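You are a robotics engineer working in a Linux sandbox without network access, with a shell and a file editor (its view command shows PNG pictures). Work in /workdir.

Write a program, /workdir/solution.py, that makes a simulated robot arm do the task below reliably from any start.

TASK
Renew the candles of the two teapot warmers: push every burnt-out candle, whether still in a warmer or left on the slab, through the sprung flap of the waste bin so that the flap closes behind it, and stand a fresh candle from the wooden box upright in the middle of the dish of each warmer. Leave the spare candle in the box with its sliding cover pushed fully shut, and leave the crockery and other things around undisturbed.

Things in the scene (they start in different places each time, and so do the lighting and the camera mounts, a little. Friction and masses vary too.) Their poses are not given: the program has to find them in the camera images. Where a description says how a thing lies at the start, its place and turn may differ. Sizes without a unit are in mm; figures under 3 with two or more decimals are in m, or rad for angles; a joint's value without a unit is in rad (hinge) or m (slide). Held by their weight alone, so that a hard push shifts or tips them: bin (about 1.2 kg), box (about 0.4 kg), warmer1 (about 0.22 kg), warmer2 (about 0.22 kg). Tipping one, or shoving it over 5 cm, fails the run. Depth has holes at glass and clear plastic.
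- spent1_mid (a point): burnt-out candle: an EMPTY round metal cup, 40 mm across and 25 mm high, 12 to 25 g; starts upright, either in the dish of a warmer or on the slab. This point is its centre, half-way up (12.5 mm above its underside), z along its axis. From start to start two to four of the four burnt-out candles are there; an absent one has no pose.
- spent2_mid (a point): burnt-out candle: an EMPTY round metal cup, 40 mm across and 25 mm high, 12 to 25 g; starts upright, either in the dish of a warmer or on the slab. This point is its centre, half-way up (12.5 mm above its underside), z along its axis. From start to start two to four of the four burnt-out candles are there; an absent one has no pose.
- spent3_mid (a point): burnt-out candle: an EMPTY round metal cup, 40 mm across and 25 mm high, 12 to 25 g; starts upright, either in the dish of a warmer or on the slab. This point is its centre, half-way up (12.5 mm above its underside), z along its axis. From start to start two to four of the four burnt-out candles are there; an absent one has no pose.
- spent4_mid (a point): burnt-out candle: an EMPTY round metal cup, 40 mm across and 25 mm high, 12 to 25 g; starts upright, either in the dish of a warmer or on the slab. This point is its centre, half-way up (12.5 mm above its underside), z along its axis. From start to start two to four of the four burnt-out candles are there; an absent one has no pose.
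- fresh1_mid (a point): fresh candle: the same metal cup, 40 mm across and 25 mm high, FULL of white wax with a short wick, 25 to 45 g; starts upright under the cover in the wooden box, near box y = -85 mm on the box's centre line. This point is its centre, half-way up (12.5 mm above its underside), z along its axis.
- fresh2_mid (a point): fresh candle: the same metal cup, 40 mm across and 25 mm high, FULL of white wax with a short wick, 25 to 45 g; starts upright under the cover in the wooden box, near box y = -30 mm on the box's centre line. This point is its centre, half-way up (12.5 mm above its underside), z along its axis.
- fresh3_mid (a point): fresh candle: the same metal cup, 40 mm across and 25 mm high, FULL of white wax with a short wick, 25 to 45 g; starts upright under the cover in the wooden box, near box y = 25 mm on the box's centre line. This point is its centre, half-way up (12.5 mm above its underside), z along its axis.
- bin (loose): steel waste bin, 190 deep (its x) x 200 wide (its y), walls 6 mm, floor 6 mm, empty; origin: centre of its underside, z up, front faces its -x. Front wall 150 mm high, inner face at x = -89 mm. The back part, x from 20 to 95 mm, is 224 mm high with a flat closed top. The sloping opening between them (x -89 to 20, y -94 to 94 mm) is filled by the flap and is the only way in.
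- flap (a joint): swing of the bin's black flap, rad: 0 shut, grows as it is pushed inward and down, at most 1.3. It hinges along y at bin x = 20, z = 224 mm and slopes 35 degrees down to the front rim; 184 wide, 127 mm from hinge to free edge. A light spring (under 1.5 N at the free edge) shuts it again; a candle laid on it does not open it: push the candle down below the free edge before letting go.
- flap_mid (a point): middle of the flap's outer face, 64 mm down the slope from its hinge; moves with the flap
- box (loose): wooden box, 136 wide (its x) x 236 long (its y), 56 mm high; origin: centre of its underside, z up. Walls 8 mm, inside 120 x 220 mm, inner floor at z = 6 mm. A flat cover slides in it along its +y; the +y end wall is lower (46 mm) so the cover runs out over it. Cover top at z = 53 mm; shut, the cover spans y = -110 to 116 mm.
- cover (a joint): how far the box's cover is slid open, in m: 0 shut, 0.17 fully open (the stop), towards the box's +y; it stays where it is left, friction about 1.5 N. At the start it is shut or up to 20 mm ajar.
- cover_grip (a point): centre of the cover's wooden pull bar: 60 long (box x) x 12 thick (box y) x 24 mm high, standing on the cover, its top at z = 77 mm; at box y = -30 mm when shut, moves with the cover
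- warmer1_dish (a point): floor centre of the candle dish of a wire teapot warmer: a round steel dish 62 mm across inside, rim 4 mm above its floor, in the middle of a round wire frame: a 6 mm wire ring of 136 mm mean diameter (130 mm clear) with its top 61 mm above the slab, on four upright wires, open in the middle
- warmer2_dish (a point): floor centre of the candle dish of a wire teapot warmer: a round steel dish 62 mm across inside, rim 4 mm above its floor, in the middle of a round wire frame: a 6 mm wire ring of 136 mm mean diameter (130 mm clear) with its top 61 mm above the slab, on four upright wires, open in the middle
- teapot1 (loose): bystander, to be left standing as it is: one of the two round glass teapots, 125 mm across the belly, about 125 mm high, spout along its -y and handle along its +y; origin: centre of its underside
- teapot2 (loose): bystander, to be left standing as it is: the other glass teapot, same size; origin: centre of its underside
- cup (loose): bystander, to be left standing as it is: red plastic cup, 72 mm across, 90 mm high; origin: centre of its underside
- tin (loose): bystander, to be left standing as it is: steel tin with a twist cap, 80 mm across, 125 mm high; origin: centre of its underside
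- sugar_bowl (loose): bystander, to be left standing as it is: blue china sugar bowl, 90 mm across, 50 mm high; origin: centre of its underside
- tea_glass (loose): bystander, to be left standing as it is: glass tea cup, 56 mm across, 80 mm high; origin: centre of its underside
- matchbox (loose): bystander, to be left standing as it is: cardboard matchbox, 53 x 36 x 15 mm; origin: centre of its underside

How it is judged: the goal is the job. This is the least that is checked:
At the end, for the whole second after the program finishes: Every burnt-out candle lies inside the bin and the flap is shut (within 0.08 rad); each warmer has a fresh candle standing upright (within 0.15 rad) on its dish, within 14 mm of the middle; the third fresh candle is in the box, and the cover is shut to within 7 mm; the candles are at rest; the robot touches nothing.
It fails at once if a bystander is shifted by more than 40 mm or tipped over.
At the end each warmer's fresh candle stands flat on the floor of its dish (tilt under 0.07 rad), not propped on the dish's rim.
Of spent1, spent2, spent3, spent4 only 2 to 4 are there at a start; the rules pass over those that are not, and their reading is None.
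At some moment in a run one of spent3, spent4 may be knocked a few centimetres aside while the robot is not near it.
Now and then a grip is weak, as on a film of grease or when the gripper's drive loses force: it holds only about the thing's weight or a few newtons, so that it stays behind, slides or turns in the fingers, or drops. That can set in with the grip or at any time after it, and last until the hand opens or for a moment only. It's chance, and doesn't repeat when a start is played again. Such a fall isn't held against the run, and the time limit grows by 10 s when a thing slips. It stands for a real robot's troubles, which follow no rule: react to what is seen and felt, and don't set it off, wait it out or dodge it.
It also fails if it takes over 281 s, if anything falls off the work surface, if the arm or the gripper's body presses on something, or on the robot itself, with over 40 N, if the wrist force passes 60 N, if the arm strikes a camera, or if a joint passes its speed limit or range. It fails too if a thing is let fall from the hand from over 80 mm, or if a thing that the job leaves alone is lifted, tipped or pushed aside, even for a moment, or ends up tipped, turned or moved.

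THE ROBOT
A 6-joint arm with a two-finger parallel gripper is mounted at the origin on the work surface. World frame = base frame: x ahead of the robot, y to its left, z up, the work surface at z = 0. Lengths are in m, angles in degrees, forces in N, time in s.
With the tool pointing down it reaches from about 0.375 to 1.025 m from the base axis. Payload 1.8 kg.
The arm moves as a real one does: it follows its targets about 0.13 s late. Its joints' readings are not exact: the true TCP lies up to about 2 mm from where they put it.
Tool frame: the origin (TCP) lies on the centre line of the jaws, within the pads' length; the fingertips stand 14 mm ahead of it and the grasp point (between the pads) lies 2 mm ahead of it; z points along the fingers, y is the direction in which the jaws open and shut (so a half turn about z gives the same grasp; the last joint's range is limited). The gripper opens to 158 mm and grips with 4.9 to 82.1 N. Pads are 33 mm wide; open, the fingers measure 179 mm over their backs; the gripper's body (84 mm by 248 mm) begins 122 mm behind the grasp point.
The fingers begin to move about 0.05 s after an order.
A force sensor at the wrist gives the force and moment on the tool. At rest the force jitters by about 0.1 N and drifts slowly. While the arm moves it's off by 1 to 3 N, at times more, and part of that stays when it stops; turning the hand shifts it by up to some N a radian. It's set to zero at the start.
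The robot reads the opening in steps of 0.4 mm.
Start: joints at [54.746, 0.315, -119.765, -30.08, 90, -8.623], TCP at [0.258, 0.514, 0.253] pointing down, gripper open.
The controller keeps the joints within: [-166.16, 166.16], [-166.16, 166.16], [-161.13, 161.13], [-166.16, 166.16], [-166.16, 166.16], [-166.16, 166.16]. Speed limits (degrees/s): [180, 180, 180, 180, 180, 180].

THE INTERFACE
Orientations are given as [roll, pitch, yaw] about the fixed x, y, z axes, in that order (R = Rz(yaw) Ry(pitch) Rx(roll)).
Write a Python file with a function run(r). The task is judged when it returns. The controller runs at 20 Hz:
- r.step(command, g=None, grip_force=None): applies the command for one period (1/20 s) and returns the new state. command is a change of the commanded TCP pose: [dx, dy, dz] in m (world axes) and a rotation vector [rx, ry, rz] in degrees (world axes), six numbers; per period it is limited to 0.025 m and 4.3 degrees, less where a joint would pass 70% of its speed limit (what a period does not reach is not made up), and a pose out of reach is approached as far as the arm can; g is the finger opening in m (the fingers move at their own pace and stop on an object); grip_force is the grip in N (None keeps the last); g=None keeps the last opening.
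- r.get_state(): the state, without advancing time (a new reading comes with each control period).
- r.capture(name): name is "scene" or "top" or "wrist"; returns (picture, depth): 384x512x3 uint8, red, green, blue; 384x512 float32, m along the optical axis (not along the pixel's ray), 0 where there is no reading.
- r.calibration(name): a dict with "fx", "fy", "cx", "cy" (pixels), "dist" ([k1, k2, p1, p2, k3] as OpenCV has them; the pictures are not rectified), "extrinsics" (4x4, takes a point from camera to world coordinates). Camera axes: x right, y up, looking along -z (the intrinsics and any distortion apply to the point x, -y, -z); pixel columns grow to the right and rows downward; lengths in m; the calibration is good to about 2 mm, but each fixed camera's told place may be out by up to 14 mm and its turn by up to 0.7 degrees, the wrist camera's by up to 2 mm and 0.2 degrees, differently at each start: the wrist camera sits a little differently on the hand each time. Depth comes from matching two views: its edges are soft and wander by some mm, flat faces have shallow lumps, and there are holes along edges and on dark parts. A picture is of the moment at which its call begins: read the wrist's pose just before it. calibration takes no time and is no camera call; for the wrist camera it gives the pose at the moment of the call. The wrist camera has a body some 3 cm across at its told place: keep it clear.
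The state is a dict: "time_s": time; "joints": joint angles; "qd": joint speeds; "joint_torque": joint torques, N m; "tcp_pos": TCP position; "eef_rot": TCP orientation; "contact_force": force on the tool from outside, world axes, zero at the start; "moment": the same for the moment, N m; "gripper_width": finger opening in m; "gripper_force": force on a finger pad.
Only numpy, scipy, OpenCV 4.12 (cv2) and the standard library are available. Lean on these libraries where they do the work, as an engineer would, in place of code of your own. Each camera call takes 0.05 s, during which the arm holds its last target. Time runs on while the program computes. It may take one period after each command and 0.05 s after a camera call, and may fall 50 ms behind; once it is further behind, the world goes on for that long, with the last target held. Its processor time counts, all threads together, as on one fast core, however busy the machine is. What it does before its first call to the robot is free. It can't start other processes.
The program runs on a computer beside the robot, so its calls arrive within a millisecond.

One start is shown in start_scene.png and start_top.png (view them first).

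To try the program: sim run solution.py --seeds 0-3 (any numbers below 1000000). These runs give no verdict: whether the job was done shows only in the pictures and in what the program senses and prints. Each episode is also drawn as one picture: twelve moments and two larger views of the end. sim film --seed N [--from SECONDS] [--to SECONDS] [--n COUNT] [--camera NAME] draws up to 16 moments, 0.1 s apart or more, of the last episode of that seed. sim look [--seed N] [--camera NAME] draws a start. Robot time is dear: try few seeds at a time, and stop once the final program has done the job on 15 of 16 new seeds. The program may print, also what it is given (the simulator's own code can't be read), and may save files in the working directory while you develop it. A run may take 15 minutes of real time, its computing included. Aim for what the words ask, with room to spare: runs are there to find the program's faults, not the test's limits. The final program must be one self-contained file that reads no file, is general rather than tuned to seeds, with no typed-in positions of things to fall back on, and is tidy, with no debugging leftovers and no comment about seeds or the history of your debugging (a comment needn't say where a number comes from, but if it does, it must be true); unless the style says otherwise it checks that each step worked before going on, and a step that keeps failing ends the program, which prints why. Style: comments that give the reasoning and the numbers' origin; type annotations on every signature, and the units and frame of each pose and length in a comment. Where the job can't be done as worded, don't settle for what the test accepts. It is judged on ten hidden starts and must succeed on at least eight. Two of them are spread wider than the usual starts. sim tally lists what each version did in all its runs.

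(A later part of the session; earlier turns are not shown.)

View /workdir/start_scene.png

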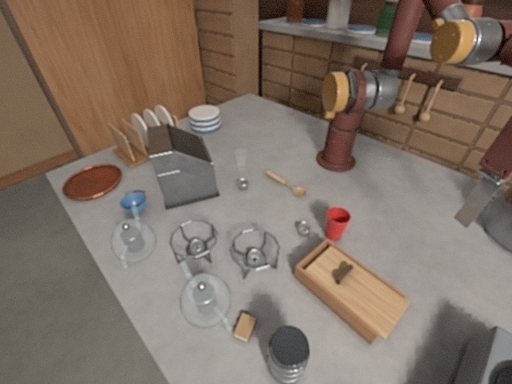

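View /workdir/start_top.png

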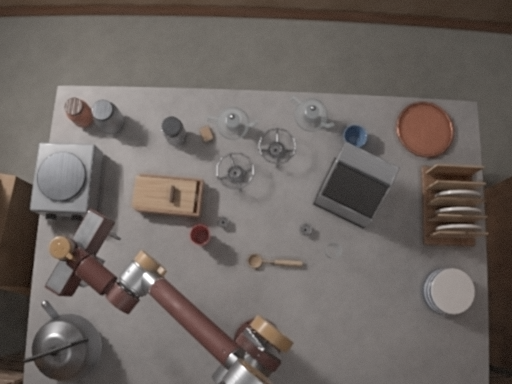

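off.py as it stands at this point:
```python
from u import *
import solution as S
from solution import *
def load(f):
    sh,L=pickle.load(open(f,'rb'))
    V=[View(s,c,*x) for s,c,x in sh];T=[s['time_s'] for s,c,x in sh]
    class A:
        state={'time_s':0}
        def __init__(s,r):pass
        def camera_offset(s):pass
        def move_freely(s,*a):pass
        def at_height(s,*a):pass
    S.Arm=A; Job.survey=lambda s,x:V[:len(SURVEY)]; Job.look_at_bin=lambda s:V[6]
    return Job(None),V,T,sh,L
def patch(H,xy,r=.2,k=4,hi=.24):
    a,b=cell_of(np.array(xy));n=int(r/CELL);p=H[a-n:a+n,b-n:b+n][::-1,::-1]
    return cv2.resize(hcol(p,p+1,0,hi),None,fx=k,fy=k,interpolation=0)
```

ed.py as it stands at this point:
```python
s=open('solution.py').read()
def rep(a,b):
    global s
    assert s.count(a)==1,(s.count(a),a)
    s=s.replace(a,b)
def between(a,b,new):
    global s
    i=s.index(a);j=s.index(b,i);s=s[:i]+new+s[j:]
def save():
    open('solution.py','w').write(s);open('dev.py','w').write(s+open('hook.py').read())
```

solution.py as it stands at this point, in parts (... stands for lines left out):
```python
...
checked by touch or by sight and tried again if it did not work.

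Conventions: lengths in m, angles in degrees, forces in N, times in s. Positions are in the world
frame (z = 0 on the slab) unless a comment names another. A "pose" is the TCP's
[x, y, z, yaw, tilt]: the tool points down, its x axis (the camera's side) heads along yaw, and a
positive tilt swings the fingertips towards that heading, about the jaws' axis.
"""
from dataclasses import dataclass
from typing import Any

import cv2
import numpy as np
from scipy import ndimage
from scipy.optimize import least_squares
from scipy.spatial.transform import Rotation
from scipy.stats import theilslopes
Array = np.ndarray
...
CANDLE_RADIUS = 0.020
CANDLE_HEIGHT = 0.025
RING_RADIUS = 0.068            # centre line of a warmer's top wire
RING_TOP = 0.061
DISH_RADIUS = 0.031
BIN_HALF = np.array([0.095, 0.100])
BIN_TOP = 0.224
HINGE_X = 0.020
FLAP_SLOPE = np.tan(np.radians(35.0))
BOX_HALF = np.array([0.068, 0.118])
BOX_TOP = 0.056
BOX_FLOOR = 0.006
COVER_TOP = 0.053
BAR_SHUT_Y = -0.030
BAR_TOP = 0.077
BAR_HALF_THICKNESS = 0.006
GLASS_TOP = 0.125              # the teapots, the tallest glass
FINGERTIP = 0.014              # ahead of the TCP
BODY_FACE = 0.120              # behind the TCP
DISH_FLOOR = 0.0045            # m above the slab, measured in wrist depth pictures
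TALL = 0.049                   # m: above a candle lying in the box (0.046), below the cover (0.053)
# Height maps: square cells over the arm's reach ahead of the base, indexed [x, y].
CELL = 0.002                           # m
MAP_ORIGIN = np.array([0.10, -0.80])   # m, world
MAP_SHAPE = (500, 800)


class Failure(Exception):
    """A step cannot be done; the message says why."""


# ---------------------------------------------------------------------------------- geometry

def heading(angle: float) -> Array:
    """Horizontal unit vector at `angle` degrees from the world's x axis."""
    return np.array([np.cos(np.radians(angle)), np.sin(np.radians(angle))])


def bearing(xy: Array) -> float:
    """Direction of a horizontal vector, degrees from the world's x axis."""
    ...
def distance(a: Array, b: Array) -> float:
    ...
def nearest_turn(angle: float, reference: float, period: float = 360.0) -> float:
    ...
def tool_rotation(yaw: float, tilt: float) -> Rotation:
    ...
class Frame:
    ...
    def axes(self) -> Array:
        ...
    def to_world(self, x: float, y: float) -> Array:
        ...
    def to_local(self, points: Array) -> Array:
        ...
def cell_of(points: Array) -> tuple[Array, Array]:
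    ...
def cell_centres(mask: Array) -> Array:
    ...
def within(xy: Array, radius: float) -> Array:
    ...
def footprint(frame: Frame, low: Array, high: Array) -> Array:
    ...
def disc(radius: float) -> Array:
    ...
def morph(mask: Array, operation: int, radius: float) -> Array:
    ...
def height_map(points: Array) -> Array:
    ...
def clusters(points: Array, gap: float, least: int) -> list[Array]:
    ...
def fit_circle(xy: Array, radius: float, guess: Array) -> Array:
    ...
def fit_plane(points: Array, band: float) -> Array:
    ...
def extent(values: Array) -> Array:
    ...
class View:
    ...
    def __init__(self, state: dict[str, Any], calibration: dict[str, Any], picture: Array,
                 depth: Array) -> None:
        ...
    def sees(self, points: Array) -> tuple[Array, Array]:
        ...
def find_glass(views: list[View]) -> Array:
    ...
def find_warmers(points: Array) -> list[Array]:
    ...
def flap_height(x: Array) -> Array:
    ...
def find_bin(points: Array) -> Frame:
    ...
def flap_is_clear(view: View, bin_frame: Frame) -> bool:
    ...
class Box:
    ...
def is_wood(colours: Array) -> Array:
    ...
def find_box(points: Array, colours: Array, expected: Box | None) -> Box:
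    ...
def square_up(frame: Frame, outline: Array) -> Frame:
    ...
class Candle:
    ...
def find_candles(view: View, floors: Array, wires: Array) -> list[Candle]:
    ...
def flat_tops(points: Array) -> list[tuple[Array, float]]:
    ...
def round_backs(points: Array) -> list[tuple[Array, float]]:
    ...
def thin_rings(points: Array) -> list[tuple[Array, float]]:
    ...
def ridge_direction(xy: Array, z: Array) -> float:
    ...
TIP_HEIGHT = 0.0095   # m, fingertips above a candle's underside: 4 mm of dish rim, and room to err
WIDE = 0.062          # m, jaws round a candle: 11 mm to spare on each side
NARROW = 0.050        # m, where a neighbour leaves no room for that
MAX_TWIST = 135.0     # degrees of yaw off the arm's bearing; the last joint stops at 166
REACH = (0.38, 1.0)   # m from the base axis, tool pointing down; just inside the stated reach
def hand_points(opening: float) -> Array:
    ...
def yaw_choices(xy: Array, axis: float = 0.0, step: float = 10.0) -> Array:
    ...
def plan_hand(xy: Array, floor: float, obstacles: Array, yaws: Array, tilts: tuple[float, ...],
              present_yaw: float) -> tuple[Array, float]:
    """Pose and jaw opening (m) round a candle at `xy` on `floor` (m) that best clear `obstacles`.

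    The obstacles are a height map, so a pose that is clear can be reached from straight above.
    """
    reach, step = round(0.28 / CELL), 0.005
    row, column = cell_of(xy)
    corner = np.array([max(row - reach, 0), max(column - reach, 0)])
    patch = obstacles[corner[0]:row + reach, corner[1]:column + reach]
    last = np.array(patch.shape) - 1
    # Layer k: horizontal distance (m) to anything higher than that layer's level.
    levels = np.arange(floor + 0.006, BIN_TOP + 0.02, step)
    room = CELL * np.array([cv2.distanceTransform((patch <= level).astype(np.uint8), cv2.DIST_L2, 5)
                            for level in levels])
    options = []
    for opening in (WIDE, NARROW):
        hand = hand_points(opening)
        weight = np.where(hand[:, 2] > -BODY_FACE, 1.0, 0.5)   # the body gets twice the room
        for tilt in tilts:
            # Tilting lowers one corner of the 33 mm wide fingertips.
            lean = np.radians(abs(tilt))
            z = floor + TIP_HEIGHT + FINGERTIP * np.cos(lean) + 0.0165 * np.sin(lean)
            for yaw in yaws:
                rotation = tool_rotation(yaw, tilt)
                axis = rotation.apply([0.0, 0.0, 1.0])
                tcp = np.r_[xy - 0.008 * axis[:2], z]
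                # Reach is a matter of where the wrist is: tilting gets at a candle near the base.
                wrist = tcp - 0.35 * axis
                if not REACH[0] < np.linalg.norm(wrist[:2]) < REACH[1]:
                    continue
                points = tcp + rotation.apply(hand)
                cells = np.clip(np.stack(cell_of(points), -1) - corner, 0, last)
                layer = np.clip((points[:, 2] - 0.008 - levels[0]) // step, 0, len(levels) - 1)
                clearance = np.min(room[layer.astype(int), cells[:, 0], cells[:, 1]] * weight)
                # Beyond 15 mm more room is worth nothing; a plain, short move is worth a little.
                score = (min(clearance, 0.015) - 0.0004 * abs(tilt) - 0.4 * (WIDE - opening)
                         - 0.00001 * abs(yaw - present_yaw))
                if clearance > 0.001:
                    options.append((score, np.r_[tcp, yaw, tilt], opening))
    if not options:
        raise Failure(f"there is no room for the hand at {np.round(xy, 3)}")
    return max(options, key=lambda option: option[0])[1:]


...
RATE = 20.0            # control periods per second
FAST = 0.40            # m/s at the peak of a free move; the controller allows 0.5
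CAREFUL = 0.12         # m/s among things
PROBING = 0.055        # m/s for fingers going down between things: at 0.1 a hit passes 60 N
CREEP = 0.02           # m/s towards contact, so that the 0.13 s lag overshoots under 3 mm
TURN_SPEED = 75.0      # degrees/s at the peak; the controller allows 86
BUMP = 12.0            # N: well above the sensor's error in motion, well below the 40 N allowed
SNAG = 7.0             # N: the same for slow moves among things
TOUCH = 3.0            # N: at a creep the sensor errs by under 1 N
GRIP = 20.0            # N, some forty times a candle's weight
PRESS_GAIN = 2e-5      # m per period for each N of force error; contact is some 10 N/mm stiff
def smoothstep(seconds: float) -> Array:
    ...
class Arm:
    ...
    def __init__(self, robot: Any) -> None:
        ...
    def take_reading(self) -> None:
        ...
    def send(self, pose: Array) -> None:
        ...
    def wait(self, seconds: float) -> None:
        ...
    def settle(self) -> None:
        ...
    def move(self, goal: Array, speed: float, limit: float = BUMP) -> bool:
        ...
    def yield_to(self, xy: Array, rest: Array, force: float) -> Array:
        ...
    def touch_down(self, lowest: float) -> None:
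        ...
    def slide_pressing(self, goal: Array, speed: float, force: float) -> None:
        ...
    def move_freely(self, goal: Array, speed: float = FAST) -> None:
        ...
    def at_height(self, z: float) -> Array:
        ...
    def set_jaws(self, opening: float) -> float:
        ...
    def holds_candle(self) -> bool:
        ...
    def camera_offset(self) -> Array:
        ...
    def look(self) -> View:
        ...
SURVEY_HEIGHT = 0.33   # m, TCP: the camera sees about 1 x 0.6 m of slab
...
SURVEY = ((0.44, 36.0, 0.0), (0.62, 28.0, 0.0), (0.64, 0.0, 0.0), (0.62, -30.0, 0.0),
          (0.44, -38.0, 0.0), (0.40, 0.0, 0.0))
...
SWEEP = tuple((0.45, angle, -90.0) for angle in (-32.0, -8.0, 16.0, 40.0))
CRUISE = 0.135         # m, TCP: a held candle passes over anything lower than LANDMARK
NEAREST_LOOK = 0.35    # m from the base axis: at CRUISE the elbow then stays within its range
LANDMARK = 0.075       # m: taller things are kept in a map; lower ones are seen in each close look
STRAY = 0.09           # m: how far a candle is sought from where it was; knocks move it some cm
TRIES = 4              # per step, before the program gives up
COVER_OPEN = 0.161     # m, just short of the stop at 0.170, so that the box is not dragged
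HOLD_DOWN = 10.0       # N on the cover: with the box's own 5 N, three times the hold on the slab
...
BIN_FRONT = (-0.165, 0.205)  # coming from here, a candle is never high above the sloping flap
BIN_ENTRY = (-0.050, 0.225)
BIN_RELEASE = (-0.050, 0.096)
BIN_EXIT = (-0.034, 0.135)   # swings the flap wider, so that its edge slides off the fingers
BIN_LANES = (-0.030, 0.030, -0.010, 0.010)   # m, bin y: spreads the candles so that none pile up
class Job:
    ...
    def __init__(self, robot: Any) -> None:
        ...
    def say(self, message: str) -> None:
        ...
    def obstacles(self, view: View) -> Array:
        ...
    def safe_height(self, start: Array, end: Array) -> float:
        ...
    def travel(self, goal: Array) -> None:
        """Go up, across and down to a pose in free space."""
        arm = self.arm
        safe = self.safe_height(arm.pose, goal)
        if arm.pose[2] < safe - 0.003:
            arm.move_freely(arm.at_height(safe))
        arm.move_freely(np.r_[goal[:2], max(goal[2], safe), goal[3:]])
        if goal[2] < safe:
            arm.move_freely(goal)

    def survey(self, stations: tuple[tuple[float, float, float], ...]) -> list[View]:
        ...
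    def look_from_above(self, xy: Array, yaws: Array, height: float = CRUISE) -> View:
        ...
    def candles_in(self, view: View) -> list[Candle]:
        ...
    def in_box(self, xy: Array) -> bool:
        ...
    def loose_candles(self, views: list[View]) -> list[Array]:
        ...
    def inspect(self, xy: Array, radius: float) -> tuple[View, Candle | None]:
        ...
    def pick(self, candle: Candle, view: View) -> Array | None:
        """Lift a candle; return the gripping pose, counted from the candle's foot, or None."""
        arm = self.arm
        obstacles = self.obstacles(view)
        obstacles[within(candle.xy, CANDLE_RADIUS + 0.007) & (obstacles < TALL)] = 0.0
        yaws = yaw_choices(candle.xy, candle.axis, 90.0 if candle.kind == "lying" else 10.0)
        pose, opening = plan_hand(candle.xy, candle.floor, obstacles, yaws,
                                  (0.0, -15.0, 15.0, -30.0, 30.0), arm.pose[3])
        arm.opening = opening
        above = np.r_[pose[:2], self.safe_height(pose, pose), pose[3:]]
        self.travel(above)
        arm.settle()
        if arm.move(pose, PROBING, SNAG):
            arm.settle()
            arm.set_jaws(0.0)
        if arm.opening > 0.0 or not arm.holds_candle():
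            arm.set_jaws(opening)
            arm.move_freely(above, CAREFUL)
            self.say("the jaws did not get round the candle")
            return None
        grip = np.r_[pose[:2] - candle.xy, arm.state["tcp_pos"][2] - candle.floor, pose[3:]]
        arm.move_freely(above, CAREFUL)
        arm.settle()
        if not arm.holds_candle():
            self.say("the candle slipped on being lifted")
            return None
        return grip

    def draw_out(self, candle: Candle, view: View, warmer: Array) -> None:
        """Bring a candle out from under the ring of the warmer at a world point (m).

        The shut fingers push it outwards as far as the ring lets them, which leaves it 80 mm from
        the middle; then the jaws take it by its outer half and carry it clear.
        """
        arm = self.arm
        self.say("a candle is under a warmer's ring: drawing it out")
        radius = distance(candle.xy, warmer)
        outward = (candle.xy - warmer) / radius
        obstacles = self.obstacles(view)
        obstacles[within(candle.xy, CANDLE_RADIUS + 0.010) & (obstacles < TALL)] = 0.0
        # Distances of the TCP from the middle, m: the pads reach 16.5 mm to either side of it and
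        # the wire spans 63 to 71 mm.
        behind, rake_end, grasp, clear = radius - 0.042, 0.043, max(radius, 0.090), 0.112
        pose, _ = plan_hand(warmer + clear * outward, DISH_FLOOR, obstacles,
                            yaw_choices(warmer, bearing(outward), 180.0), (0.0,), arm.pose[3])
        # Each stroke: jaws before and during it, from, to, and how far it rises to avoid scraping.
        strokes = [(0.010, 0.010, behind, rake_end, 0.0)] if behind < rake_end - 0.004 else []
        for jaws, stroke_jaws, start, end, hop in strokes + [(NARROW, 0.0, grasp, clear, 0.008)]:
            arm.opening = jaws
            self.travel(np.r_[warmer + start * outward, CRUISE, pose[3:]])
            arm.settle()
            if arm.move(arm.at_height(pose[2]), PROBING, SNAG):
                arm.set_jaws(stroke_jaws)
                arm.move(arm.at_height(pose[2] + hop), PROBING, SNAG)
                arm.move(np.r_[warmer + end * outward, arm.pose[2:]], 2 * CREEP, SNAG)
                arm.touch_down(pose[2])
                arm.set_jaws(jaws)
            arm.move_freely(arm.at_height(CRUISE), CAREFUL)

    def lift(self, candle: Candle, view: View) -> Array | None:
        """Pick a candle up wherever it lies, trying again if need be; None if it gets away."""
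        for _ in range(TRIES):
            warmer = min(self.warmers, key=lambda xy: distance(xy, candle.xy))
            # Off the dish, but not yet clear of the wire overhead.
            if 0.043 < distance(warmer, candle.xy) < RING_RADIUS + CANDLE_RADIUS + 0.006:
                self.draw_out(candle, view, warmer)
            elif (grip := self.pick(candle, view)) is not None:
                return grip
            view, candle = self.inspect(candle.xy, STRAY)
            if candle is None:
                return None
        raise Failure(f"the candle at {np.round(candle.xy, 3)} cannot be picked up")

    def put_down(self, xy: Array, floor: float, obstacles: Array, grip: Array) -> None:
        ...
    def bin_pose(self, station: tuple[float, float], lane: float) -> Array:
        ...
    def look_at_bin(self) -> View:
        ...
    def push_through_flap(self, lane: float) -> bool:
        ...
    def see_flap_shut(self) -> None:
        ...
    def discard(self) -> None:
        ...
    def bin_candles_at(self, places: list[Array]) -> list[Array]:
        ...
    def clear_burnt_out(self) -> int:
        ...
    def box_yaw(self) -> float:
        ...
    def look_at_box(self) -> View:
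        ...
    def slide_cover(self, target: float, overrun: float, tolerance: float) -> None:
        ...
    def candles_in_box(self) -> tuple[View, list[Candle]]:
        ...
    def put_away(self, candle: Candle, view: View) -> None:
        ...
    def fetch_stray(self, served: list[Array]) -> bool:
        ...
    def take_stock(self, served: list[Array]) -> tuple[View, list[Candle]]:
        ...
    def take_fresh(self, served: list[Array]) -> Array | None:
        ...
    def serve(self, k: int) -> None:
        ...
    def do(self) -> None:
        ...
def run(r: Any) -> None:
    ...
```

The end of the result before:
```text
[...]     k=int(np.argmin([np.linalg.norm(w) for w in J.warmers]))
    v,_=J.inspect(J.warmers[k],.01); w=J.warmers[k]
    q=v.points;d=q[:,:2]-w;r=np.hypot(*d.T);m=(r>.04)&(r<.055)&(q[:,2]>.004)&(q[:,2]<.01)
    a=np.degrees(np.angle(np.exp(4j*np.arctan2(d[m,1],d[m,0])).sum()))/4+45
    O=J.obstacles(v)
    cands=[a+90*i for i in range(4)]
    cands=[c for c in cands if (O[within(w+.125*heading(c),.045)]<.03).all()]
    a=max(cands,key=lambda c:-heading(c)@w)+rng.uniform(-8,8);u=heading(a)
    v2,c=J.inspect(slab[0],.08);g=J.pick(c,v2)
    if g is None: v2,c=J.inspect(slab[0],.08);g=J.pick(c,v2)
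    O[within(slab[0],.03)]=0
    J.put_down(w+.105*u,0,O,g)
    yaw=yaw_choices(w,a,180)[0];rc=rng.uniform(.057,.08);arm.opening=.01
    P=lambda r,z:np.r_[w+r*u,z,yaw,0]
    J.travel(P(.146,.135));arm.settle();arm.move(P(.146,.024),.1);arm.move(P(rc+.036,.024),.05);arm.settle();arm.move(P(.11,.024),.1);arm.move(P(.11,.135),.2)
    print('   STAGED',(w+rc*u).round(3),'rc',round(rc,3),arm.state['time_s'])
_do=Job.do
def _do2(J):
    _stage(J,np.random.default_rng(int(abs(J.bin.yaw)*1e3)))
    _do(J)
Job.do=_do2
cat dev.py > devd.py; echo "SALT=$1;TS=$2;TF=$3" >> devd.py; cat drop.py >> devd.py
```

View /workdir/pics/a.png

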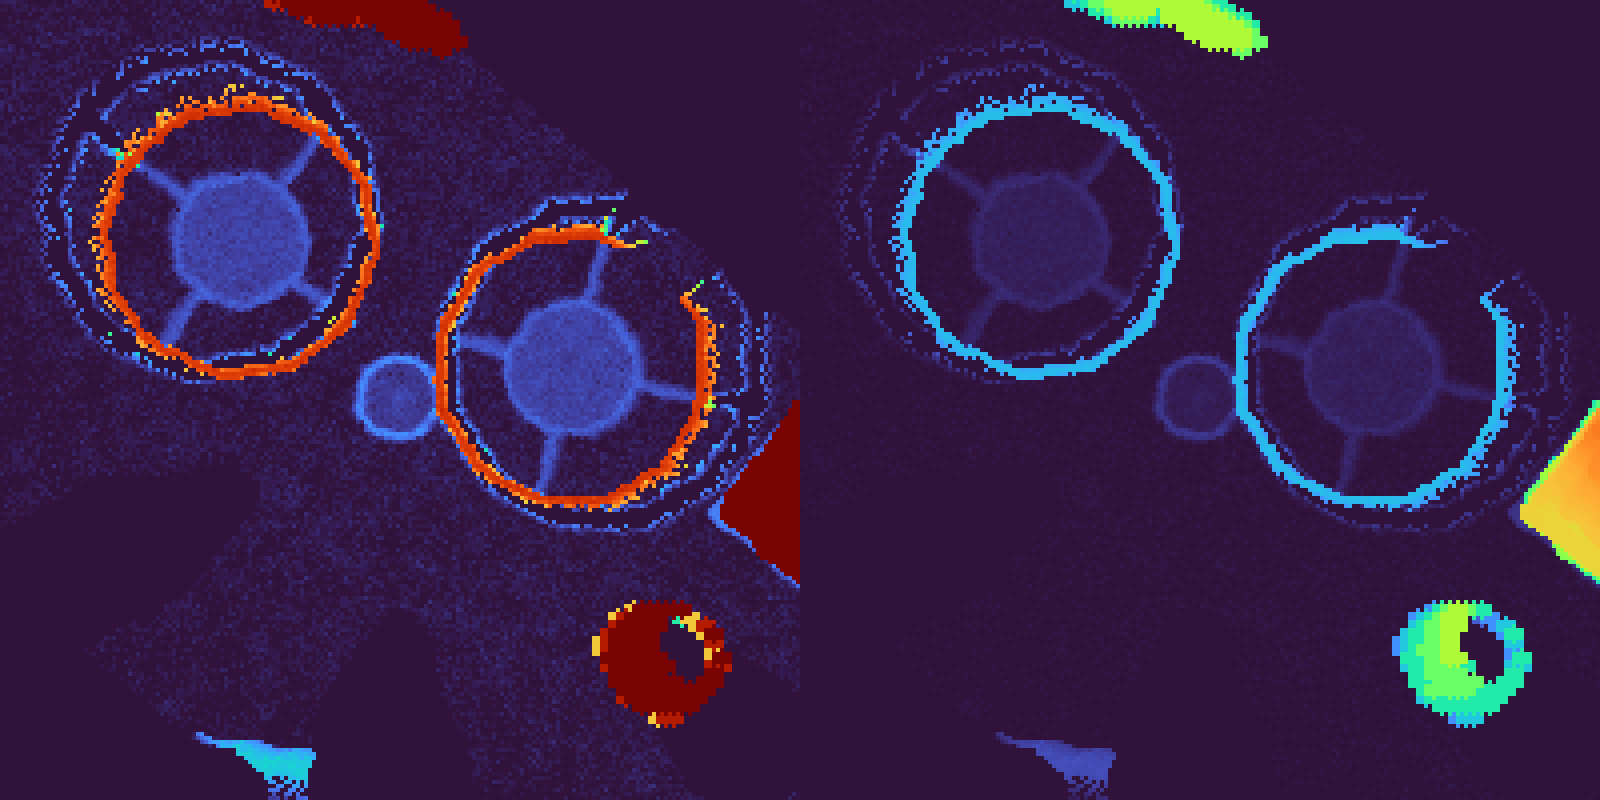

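```bash
cd /workdir && cat > t12.py <<'E'
from off import *
sh,L=pickle.load(open('data/r_844511989321.pkl','rb'))
Q=[]
for s,c,(im,d) in sh:
    if s['gripper_width']<.04: continue
    P=cloud(d,c)[d>0]; R=Rotation.from_euler('xyz',s['eef_rot'],degrees=True).as_matrix(); T=(P-s['tcp_pos'])@R
    T=T[(abs(T[:,0])<.03)&(T[:,2]<.02)&(T[:,2]>-.11)&(abs(T[:,1])<.07)]
    T=np.c_[T,abs(T[:,1])-s['gripper_width']/2]; Q.append(T)
Q=np.vstack(Q)
for z in np.arange(.014,-.07,-.005):
    row=[]
    for sg in(-1,1):
        q=Q[(abs(Q[:,2]-z)<.0025)&(Q[:,1]*sg>0)]
        if len(q)>5: row.append((np.percentile(q[:,3],[2,98])*1e3).round(1).tolist()+[round(np.percentile(q[:,0],90)*1e3,1)])
    print('%.0f'%(z*1e3),row)
W=np.array([[.5876,-.0358],[.5239,-.2019]]);c=np.array([.5092,-.1151])
for op in (.05,.046):
  for th in (.0105,.013):
    for s in (0,.006,.010):
        best=[]
        for yaw in range(-180,180,5):
            H=np.array([(x,sg*(o/2+b)) for o in(op,.04) for b in (0,th/2,th) for sg in(-1,1) for x in np.linspace(-.0165,.0165,7)])
            P=c+s*heading(yaw)+H@np.array([heading(yaw),heading(yaw+90)])
            best.append(((np.linalg.norm(P[:,None]-W,axis=2)-.071).min(),yaw))
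        print(op,th,s,'%.1f %d'%(max(best)[0]*1e3,max(best)[1]))
E
python3 t12.py
```

```text
14 [[-0.6, 12.2, np.float64(15.7)], [2.1, 13.9, np.float64(14.1)]]
9 [[-0.5, 12.7, np.float64(16.6)], [1.3, 17.1, np.float64(15.3)]]
4 [[-0.6, 10.5, np.float64(17.1)], [0.9, 12.5, np.float64(15.8)]]
-1 [[-0.9, 14.3, np.float64(17.2)], [0.5, 13.6, np.float64(15.9)]]
-6 [[-1.2, 12.4, np.float64(17.1)], [0.4, 14.4, np.float64(15.9)]]
-11 [[-1.5, 14.5, np.float64(16.8)], [0.2, 19.3, np.float64(15.9)]]
-16 [[-1.2, 16.8, np.float64(16.6)], [0.0, 16.4, np.float64(15.8)]]
-21 [[-1.5, 12.0, np.float64(16.6)], [-0.1, 19.7, np.float64(16.0)]]
-26 [[-1.2, 10.5, np.float64(16.7)], [-0.0, 11.9, np.float64(16.0)]]
-31 [[-0.5, 9.7, np.float64(16.2)], [0.5, 12.5, np.float64(15.2)]]
-36 [[1.4, 12.7, np.float64(16.6)], [2.7, 18.0, np.float64(16.2)]]
-41 [[1.8, 14.9, np.float64(16.4)], [2.8, 20.5, np.float64(16.7)]]
-46 [[2.2, 11.9, np.float64(16.4)], [3.3, 16.5, np.float64(16.6)]]
-51 [[2.8, 14.0, np.float64(16.5)], [4.3, 17.8, np.float64(16.5)]]
-56 [[3.9, 14.9, np.float64(16.9)], [5.5, 18.1, np.float64(16.7)]]
-61 [[5.0, 16.4, np.float64(17.2)], [6.6, 17.0, np.float64(17.0)]]
-66 [[6.3, 16.9, np.float64(17.3)], [7.3, 19.0, np.float64(16.9)]]
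0.05 0.0105 0 2.3 100
0.05 0.0105 0.006 1.7 85
0.05 0.0105 0.01 2.1 75
0.05 0.013 0 1.4 -85
0.05 0.013 0.006 1.5 80
0.05 0.013 0.01 1.5 75
0.046 0.0105 0 3.1 100
0.046 0.0105 0.006 2.7 85
0.046 0.0105 0.01 3.1 120
0.046 0.013 0 2.0 -80
0.046 0.013 0.006 1.5 85
0.046 0.013 0.01 2.1 125
```

```bash
cd /workdir && cp solution.py v74.py && python3 - <<'E'
from ed import *
rep('''    """A step cannot be done; the message says why."""
''','''    """A step cannot be done; the message says why."""


class NoRoom(Failure):
    """Something is in the way of the hand, or of the candle it would lift."""
''')
rep('''        raise Failure(f"there is no room for the hand at {np.round(xy, 3)}")
    return max(options, key=lambda option: option[0])[1:]
''','''        raise NoRoom(f"there is no room for the hand at {np.round(xy, 3)}")
    return max(options, key=lambda option: option[0])[1:]


def plan_draw(xy: Array, warmers: list[Array], obstacles: Array) -> tuple[Array, Array]:
    """Poses from and to which the hand carries a candle at `xy` that the warmers' rings hem in.

    Every mm counts here and the height map blurs the wires, so the rings are taken as circles
    round `warmers`. The map `obstacles` serves for all else. Lengths in m, world frame.
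    """
    rings = np.logical_or.reduce([within(warmer, RING_RADIUS + 0.008) for warmer in warmers])
    room = ndimage.distance_transform_edt(~rings & (obstacles < 0.012)) * within(xy, 0.045)
    goal = cell_centres(room == room.max())[0]   # the roomiest spot near by
    pads = hand_points(NARROW)
    pads = pads[np.abs(pads[:, 2]) < 0.005]      # the fingers are this slim up to the rings' height
    options = []
    for yaw in yaw_choices(xy):
        # The pads are 33 mm wide, so they still grip 10 mm off the candle's middle.
        for shift in np.outer([-0.010, -0.005, 0.0, 0.005, 0.010], heading(yaw)):
            points = xy + shift + tool_rotation(yaw, 0.0).apply(pads)[:, :2]
            gap = np.linalg.norm(points[:, None] - warmers, axis=2).min() - RING_RADIUS - 0.003
            if gap > 0.0:
                options.append((gap - 0.2 * np.linalg.norm(shift), yaw, shift))
    others = np.where(rings, np.float32(0.0), obstacles)
    for _, yaw, shift in sorted(options, key=lambda option: -option[0]):
        with suppress(NoRoom):
            # Fingertips as high as in a dish also clear the warmers' spokes.
            start, end = (plan_hand(p + shift, DISH_FLOOR, others, np.array([yaw]), (0.0,), yaw)[0]
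                          for p in (xy, goal))
            return start, end
    raise NoRoom(f"there is no room to draw out the candle at {np.round(xy, 3)}")
''')
rep('from dataclasses import','from contextlib import suppress\nfrom dataclasses import')
rep('''        arm = self.arm
        obstacles = self.obstacles(view)
        obstacles[within(candle.xy, CANDLE_RADIUS + 0.007)''','''        arm = self.arm
        if any(OFF_DISH < distance(candle.xy, warmer) < RING_RADIUS + CANDLE_RADIUS + 0.006
               for warmer in self.warmers):
            raise NoRoom("the candle is under a warmer's ring")
        obstacles = self.obstacles(view)
        obstacles[within(candle.xy, CANDLE_RADIUS + 0.007)''')
rep('''TRIES = 4 ''','''OFF_DISH = 0.043       # m from a warmer's middle: further out, a lifted candle would hit the ring
TRIES = 4 ''')
between('    def draw_out(','            view, candle = self.inspect(candle.xy, STRAY)\n            if candle is None:\n                return None','''    def draw_out(self, candle: Candle, view: View) -> None:
        """Bring a candle out from under a warmer's ring, or from the nook between two rings.

        The shut fingers push it outwards as far as the ring lets them, which leaves it 80 mm from
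        the middle; then the jaws take it by its outer half and carry it clear.
        """
        arm = self.arm
        warmer = min(self.warmers, key=lambda xy: distance(xy, candle.xy))
        radius = distance(candle.xy, warmer)
        if radius < OFF_DISH:
            raise Failure("there is no room for the hand over a warmer's dish")
        self.say("a candle is hemmed in: drawing it out")
        outward = (candle.xy - warmer) / radius
        obstacles = self.obstacles(view)
        obstacles[within(candle.xy, CANDLE_RADIUS + 0.010) & (obstacles < TALL)] = 0.0
        grasp, clear = plan_draw(warmer + max(radius, 0.080) * outward, self.warmers, obstacles)
        # Each stroke: jaws before and during it (m), its first and last pose, and how far it rises
        # to avoid scraping (m).
        strokes = [(NARROW, 0.0, grasp, clear, 0.008)]
        if radius < 0.080:
            # The pads reach 16.5 mm ahead of the TCP, and the wire begins 63 mm from the middle.
            yaw = nearest_turn(bearing(outward), bearing(warmer), 180.0)
            behind, ahead = (np.r_[warmer + out * outward, grasp[2], yaw, 0.0]
                             for out in (radius - 0.042, 0.043))
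            strokes.insert(0, (0.010, 0.010, behind, ahead, 0.0))
        for jaws, stroke_jaws, start, end, hop in strokes:
            arm.opening = jaws
            self.travel(np.r_[start[:2], CRUISE, start[3:]])
            arm.settle()
            if arm.move(start, PROBING, SNAG):
                arm.set_jaws(stroke_jaws)
                arm.move(arm.at_height(start[2] + hop), PROBING, SNAG)
                arm.move(np.r_[end[:2], arm.pose[2:]], 2 * CREEP, SNAG)
                arm.touch_down(end[2])
                arm.set_jaws(jaws)
            arm.move_freely(arm.at_height(CRUISE), CAREFUL)

    def lift(self, candle: Candle, view: View) -> Array | None:
        """Pick a candle up wherever it lies, trying again if need be; None if it gets away."""
        for _ in range(TRIES):
            try:
                if (grip := self.pick(candle, view)) is not None:
                    return grip
            except NoRoom:
                self.draw_out(candle, view)
''')
save()
E
awk 'length>100' solution.py
cat > t13.py <<'E'
from off import *
import time
J,V,T,sh,L=load('data/r_844511989321.pkl'); v=V[-1]
W=find_warmers(v.points); c=J.candles_in(v)[0]
O=J.obstacles(v); O[within(c.xy,.03)&(O<TALL)]=0
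t=time.time(); print(c.xy,np.round(plan_draw(c.xy,W,O),3),time.time()-t)
for w in W:
  for r in (.08,.09):
    out=''
    for a in range(0,360,10):
        p=w+r*heading(a)
        if min(distance(p,x) for x in W)<r-.001: out+=' ';continue
        try: plan_draw(p,W,O); out+='+'
        except NoRoom: out+='.'
    print(w.round(2),r,out)
E
python3 t13.py
```

```text
[ 0.5092 -0.1151] [[  0.509  -0.115   0.028 -80.      0.   ]
 [  0.475  -0.089   0.028 -80.      0.   ]] 0.06758332252502441
[ 0.59 -0.04] 0.08 ...++++++++++++++++++++.+++.+++.++..
[ 0.59 -0.04] 0.09 ..+++++++++++++++++++++++ ++++++++++
[ 0.52 -0.2 ] 0.08 +++++.+++.+++++++..................+
[ 0.52 -0.2 ] 0.09 +++++++ ++++++++++................++
```

```bash
cd /workdir && python3 - <<'E'
from ed import *
rep('within(warmer, RING_RADIUS + 0.008) for warmer','within(warmer, RING_RADIUS + 0.012) for warmer')
save()
E
python3 t13.py; sim run dev.py --seeds 400; cat dev.py stage.py > devs.py; cat >> devs.py <<'E'
def _short(J):
    J.bin_candles_at(J.loose_candles(J.survey(SURVEY)))
_do=_short
E
sim run devs.py --seeds 403,406
```

```text
[ 0.5092 -0.1151] [[  0.509  -0.115   0.028 -80.      0.   ]
 [  0.475  -0.089   0.028 -80.      0.   ]] 0.06586146354675293
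[ 0.59 -0.04] 0.08 ...++++++++++++++++++++.+++.+++.++..
[ 0.59 -0.04] 0.09 ..+++++++++++++++++++++++ ++++++++++
[ 0.52 -0.2 ] 0.08 +++++.+++.+++++++..................+
[ 0.52 -0.2 ] 0.09 +++++++ ++++++++++................++
seed 400: ran (157.85 s, 1.75 s of it while the program computed)
  peaks (forces smoothed over 0.04 s; joint_speed as a share of its limit): {'wrist_N': 11.85, 'joint_speed': 0.57}
  printed:
          loose [[0.462, -0.093], [0.59, -0.045], [0.523, -0.198]] W [[0.526, -0.203], [0.588, -0.037]] bin [ 0.461 -0.413] -39 box [0.492 0.349] 357
          plan [  0.522  -0.196   0.028 -80.      0.   ] 0.062 clear 12
      27.2 s  a burnt-out candle is in the bin
          plan [  0.589  -0.041   0.028 -70.      0.   ] 0.062 clear 11
      44.0 s  a burnt-out candle is in the bin
      49.2 s  a candle is hemmed in: drawing it out
          plan [  0.509  -0.115   0.028 -80.      0.   ] 0.062 clear 83
          plan [  0.475  -0.089   0.028 -80.      0.   ] 0.062 clear 95
          plan [   0.474   -0.089    0.024 -110.       0.   ] 0.062 clear 12
      74.0 s  a burnt-out candle is in the bin
          loose [] W [[0.524, -0.202], [0.587, -0.035]] bin [ 0.461 -0.413] -39 box [0.492 0.349] 357
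      96.5 s  the cover is 161 mm open; the box moved 5 mm
          plan [ 0.494  0.325  0.03  80.     0.   ] 0.05 clear 16
          plan [ 0.525 -0.202  0.028 70.     0.   ] 0.062 clear 14
     119.4 s  a fresh candle stands 1.4 mm from the middle of warmer 1
          plan [ 0.493  0.374  0.03  80.     0.   ] 0.062 clear 9
          plan [ 0.589 -0.034  0.028 10.     0.   ] 0.062 clear 14
     139.9 s  a fresh candle stands 3.0 mm from the middle of warmer 2
     156.5 s  the cover is 0 mm open; the box moved 8 mm
     156.5 s  done
    data/r_160324057197.pkl
          weak at [] 0 maxJ [ 55.  31. 150.  75.  90. 143.]
seed 400 drawn, picture: /workdir/pics/film_76_400.png
1 run
seed 403: ran (33.18 s, 0.83 s of it while the program computed)
  peaks (forces smoothed over 0.04 s; joint_speed as a share of its limit): {'wrist_N': 41.24, 'joint_speed': 0.53}
  printed:
          loose [[0.555, -0.014], [0.417, 0.086], [0.467, -0.115], [0.435, 0.052]] W [[0.558, -0.014], [0.634, -0.158]] bin [ 0.477 -0.369] -21 box [0.51  0.364] 4
          plan [  0.415   0.085   0.024 -20.      0.   ] 0.062 clear 41
          plan [ 0.478 -0.083  0.024 50.     0.   ] 0.062 clear 9
       STAGED [ 0.503 -0.061] rc 0.072 31.5333
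    stopped: the hand ran into something at [ 0.449 -0.109  0.04 ]
    data/r_183131878614.pkl
          weak at [] 0 maxJ [ 55.  31. 155.  80.  90.  70.]
seed 406: ran (116.52 s, 1.62 s of it while the program computed)
  peaks (forces smoothed over 0.04 s; joint_speed as a share of its limit): {'wrist_N': 10.24, 'joint_speed': 0.43}
  printed:
          loose [[0.457, -0.026], [0.451, 0.071], [0.625, -0.165]] W [[0.611, 0.037], [0.629, -0.164]] bin [ 0.457 -0.374] -35 box [0.504 0.317] 6
          plan [  0.457  -0.025   0.024 -30.      0.   ] 0.062 clear 32
          plan [ 0.512 -0.005  0.024 20.     0.   ] 0.062 clear 7
       STAGED [0.545 0.01 ] rc 0.069 35.925
          loose [[0.452, 0.072], [0.625, -0.165], [0.533, 0.037]] W [[0.608, 0.038], [0.629, -0.164]] bin [ 0.457 -0.374] -35 box [0.504 0.317] 6
          plan [ 0.626 -0.165  0.028 40.     0.   ] 0.062 clear 12
      61.6 s  a burnt-out candle is in the bin
      65.9 s  a candle is hemmed in: drawing it out
          plan [0.518 0.038 0.028 0.    0.   ] 0.062 clear 31
          plan [0.523 0.038 0.028 0.    0.   ] 0.062 clear 36
          plan [0.484 0.021 0.028 0.    0.   ] 0.05 clear 3
          plan [  0.489   0.018   0.024 -20.      0.   ] 0.062 clear 16
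      97.0 s  a burnt-out candle is in the bin
          plan [  0.45    0.071   0.024 -40.      0.   ] 0.062 clear 57
     113.9 s  a burnt-out candle is in the bin
    data/r_231658957625.pkl
          weak at [] 0 maxJ [ 55.  32. 152.  78.  90.  69.]
seed 403 drawn, picture: /workdir/pics/film_78_403.png
seed 406 drawn, picture: /workdir/pics/film_78_406.png
2 run
```

```bash
cd /workdir && python3 - <<'E'
from ed import *
rep('''    room = ndimage.distance_transform_edt(~rings & (obstacles < 0.012)) * within(xy, 0.045)
''','''    bare = ~rings & (cv2.medianBlur(obstacles, 3) < 0.006)
    room = ndimage.distance_transform_edt(bare) * within(xy, 0.045)
''')
rep('''            yaw = nearest_turn(bearing(outward), bearing(warmer), 180.0)
            behind, ahead = (np.r_[warmer + out * outward, grasp[2], yaw, 0.0]
                             for out in (radius - 0.042, 0.043))
''','''            yaws = yaw_choices(warmer, bearing(outward), 180.0)
            behind, ahead = (plan_hand(warmer + out * outward, DISH_FLOOR, self.skyline, yaws,
                                       (0.0,), grasp[3])[0] for out in (radius - 0.042, 0.043))
''')
save()
E
awk 'length>100' solution.py; python3 t13.py; cat dev.py stage.py > devs.py; cat >> devs.py <<'E'
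def _short(J):
    J.bin_candles_at(J.loose_candles(J.survey(SURVEY))[:3])
_do=_short
E
sim run devs.py --seeds 406; md5sum solution.py
```

```text
[ 0.5092 -0.1151] [[  0.509  -0.115   0.028 -80.      0.   ]
 [  0.475  -0.089   0.028 -80.      0.   ]] 0.07064652442932129
[ 0.59 -0.04] 0.08 ...++++++++++++++++++++.+++.+++..+..
[ 0.59 -0.04] 0.09 ..+++++++++++++++++++++++ ++++++++++
[ 0.52 -0.2 ] 0.08 +++++.+++.+++++++..................+
[ 0.52 -0.2 ] 0.09 +++++++ ++++++++++................++
seed 406: ran (117.02 s, 1.68 s of it while the program computed)
  peaks (forces smoothed over 0.04 s; joint_speed as a share of its limit): {'wrist_N': 10.26, 'joint_speed': 0.43}
  printed:
          loose [[0.457, -0.026], [0.451, 0.071], [0.625, -0.165]] W [[0.611, 0.037], [0.629, -0.164]] bin [ 0.457 -0.374] -35 box [0.504 0.317] 6
          plan [  0.457  -0.025   0.024 -30.      0.   ] 0.062 clear 32
          plan [ 0.512 -0.005  0.024 20.     0.   ] 0.062 clear 6
       STAGED [0.545 0.01 ] rc 0.069 35.975
          loose [[0.452, 0.072], [0.624, -0.166], [0.532, 0.038]] W [[0.608, 0.038], [0.629, -0.164]] bin [ 0.457 -0.374] -35 box [0.504 0.317] 6
          plan [ 0.626 -0.165  0.028 40.     0.   ] 0.062 clear 12
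      61.7 s  a burnt-out candle is in the bin
      65.9 s  a candle is hemmed in: drawing it out
          plan [0.518 0.038 0.028 0.    0.   ] 0.062 clear 33
          plan [0.479 0.021 0.028 0.    0.   ] 0.062 clear 2
          plan [ 0.574  0.038  0.028 -0.405  0.   ] 0.062 clear 148
          plan [ 0.565  0.038  0.028 -0.405  0.   ] 0.062 clear 157
          plan [  0.489   0.019   0.024 -20.      0.   ] 0.062 clear 17
      97.5 s  a burnt-out candle is in the bin
          plan [  0.45    0.072   0.024 -40.      0.   ] 0.062 clear 58
     114.4 s  a burnt-out candle is in the bin
    data/r_332421735153.pkl
          weak at [] 0 maxJ [ 55.  32. 152.  78.  90.  69.]
seed 406 drawn, picture: /workdir/pics/film_79_406.png
1 run
f774c1a6854fb17f685d62c9779637f6  solution.py
```

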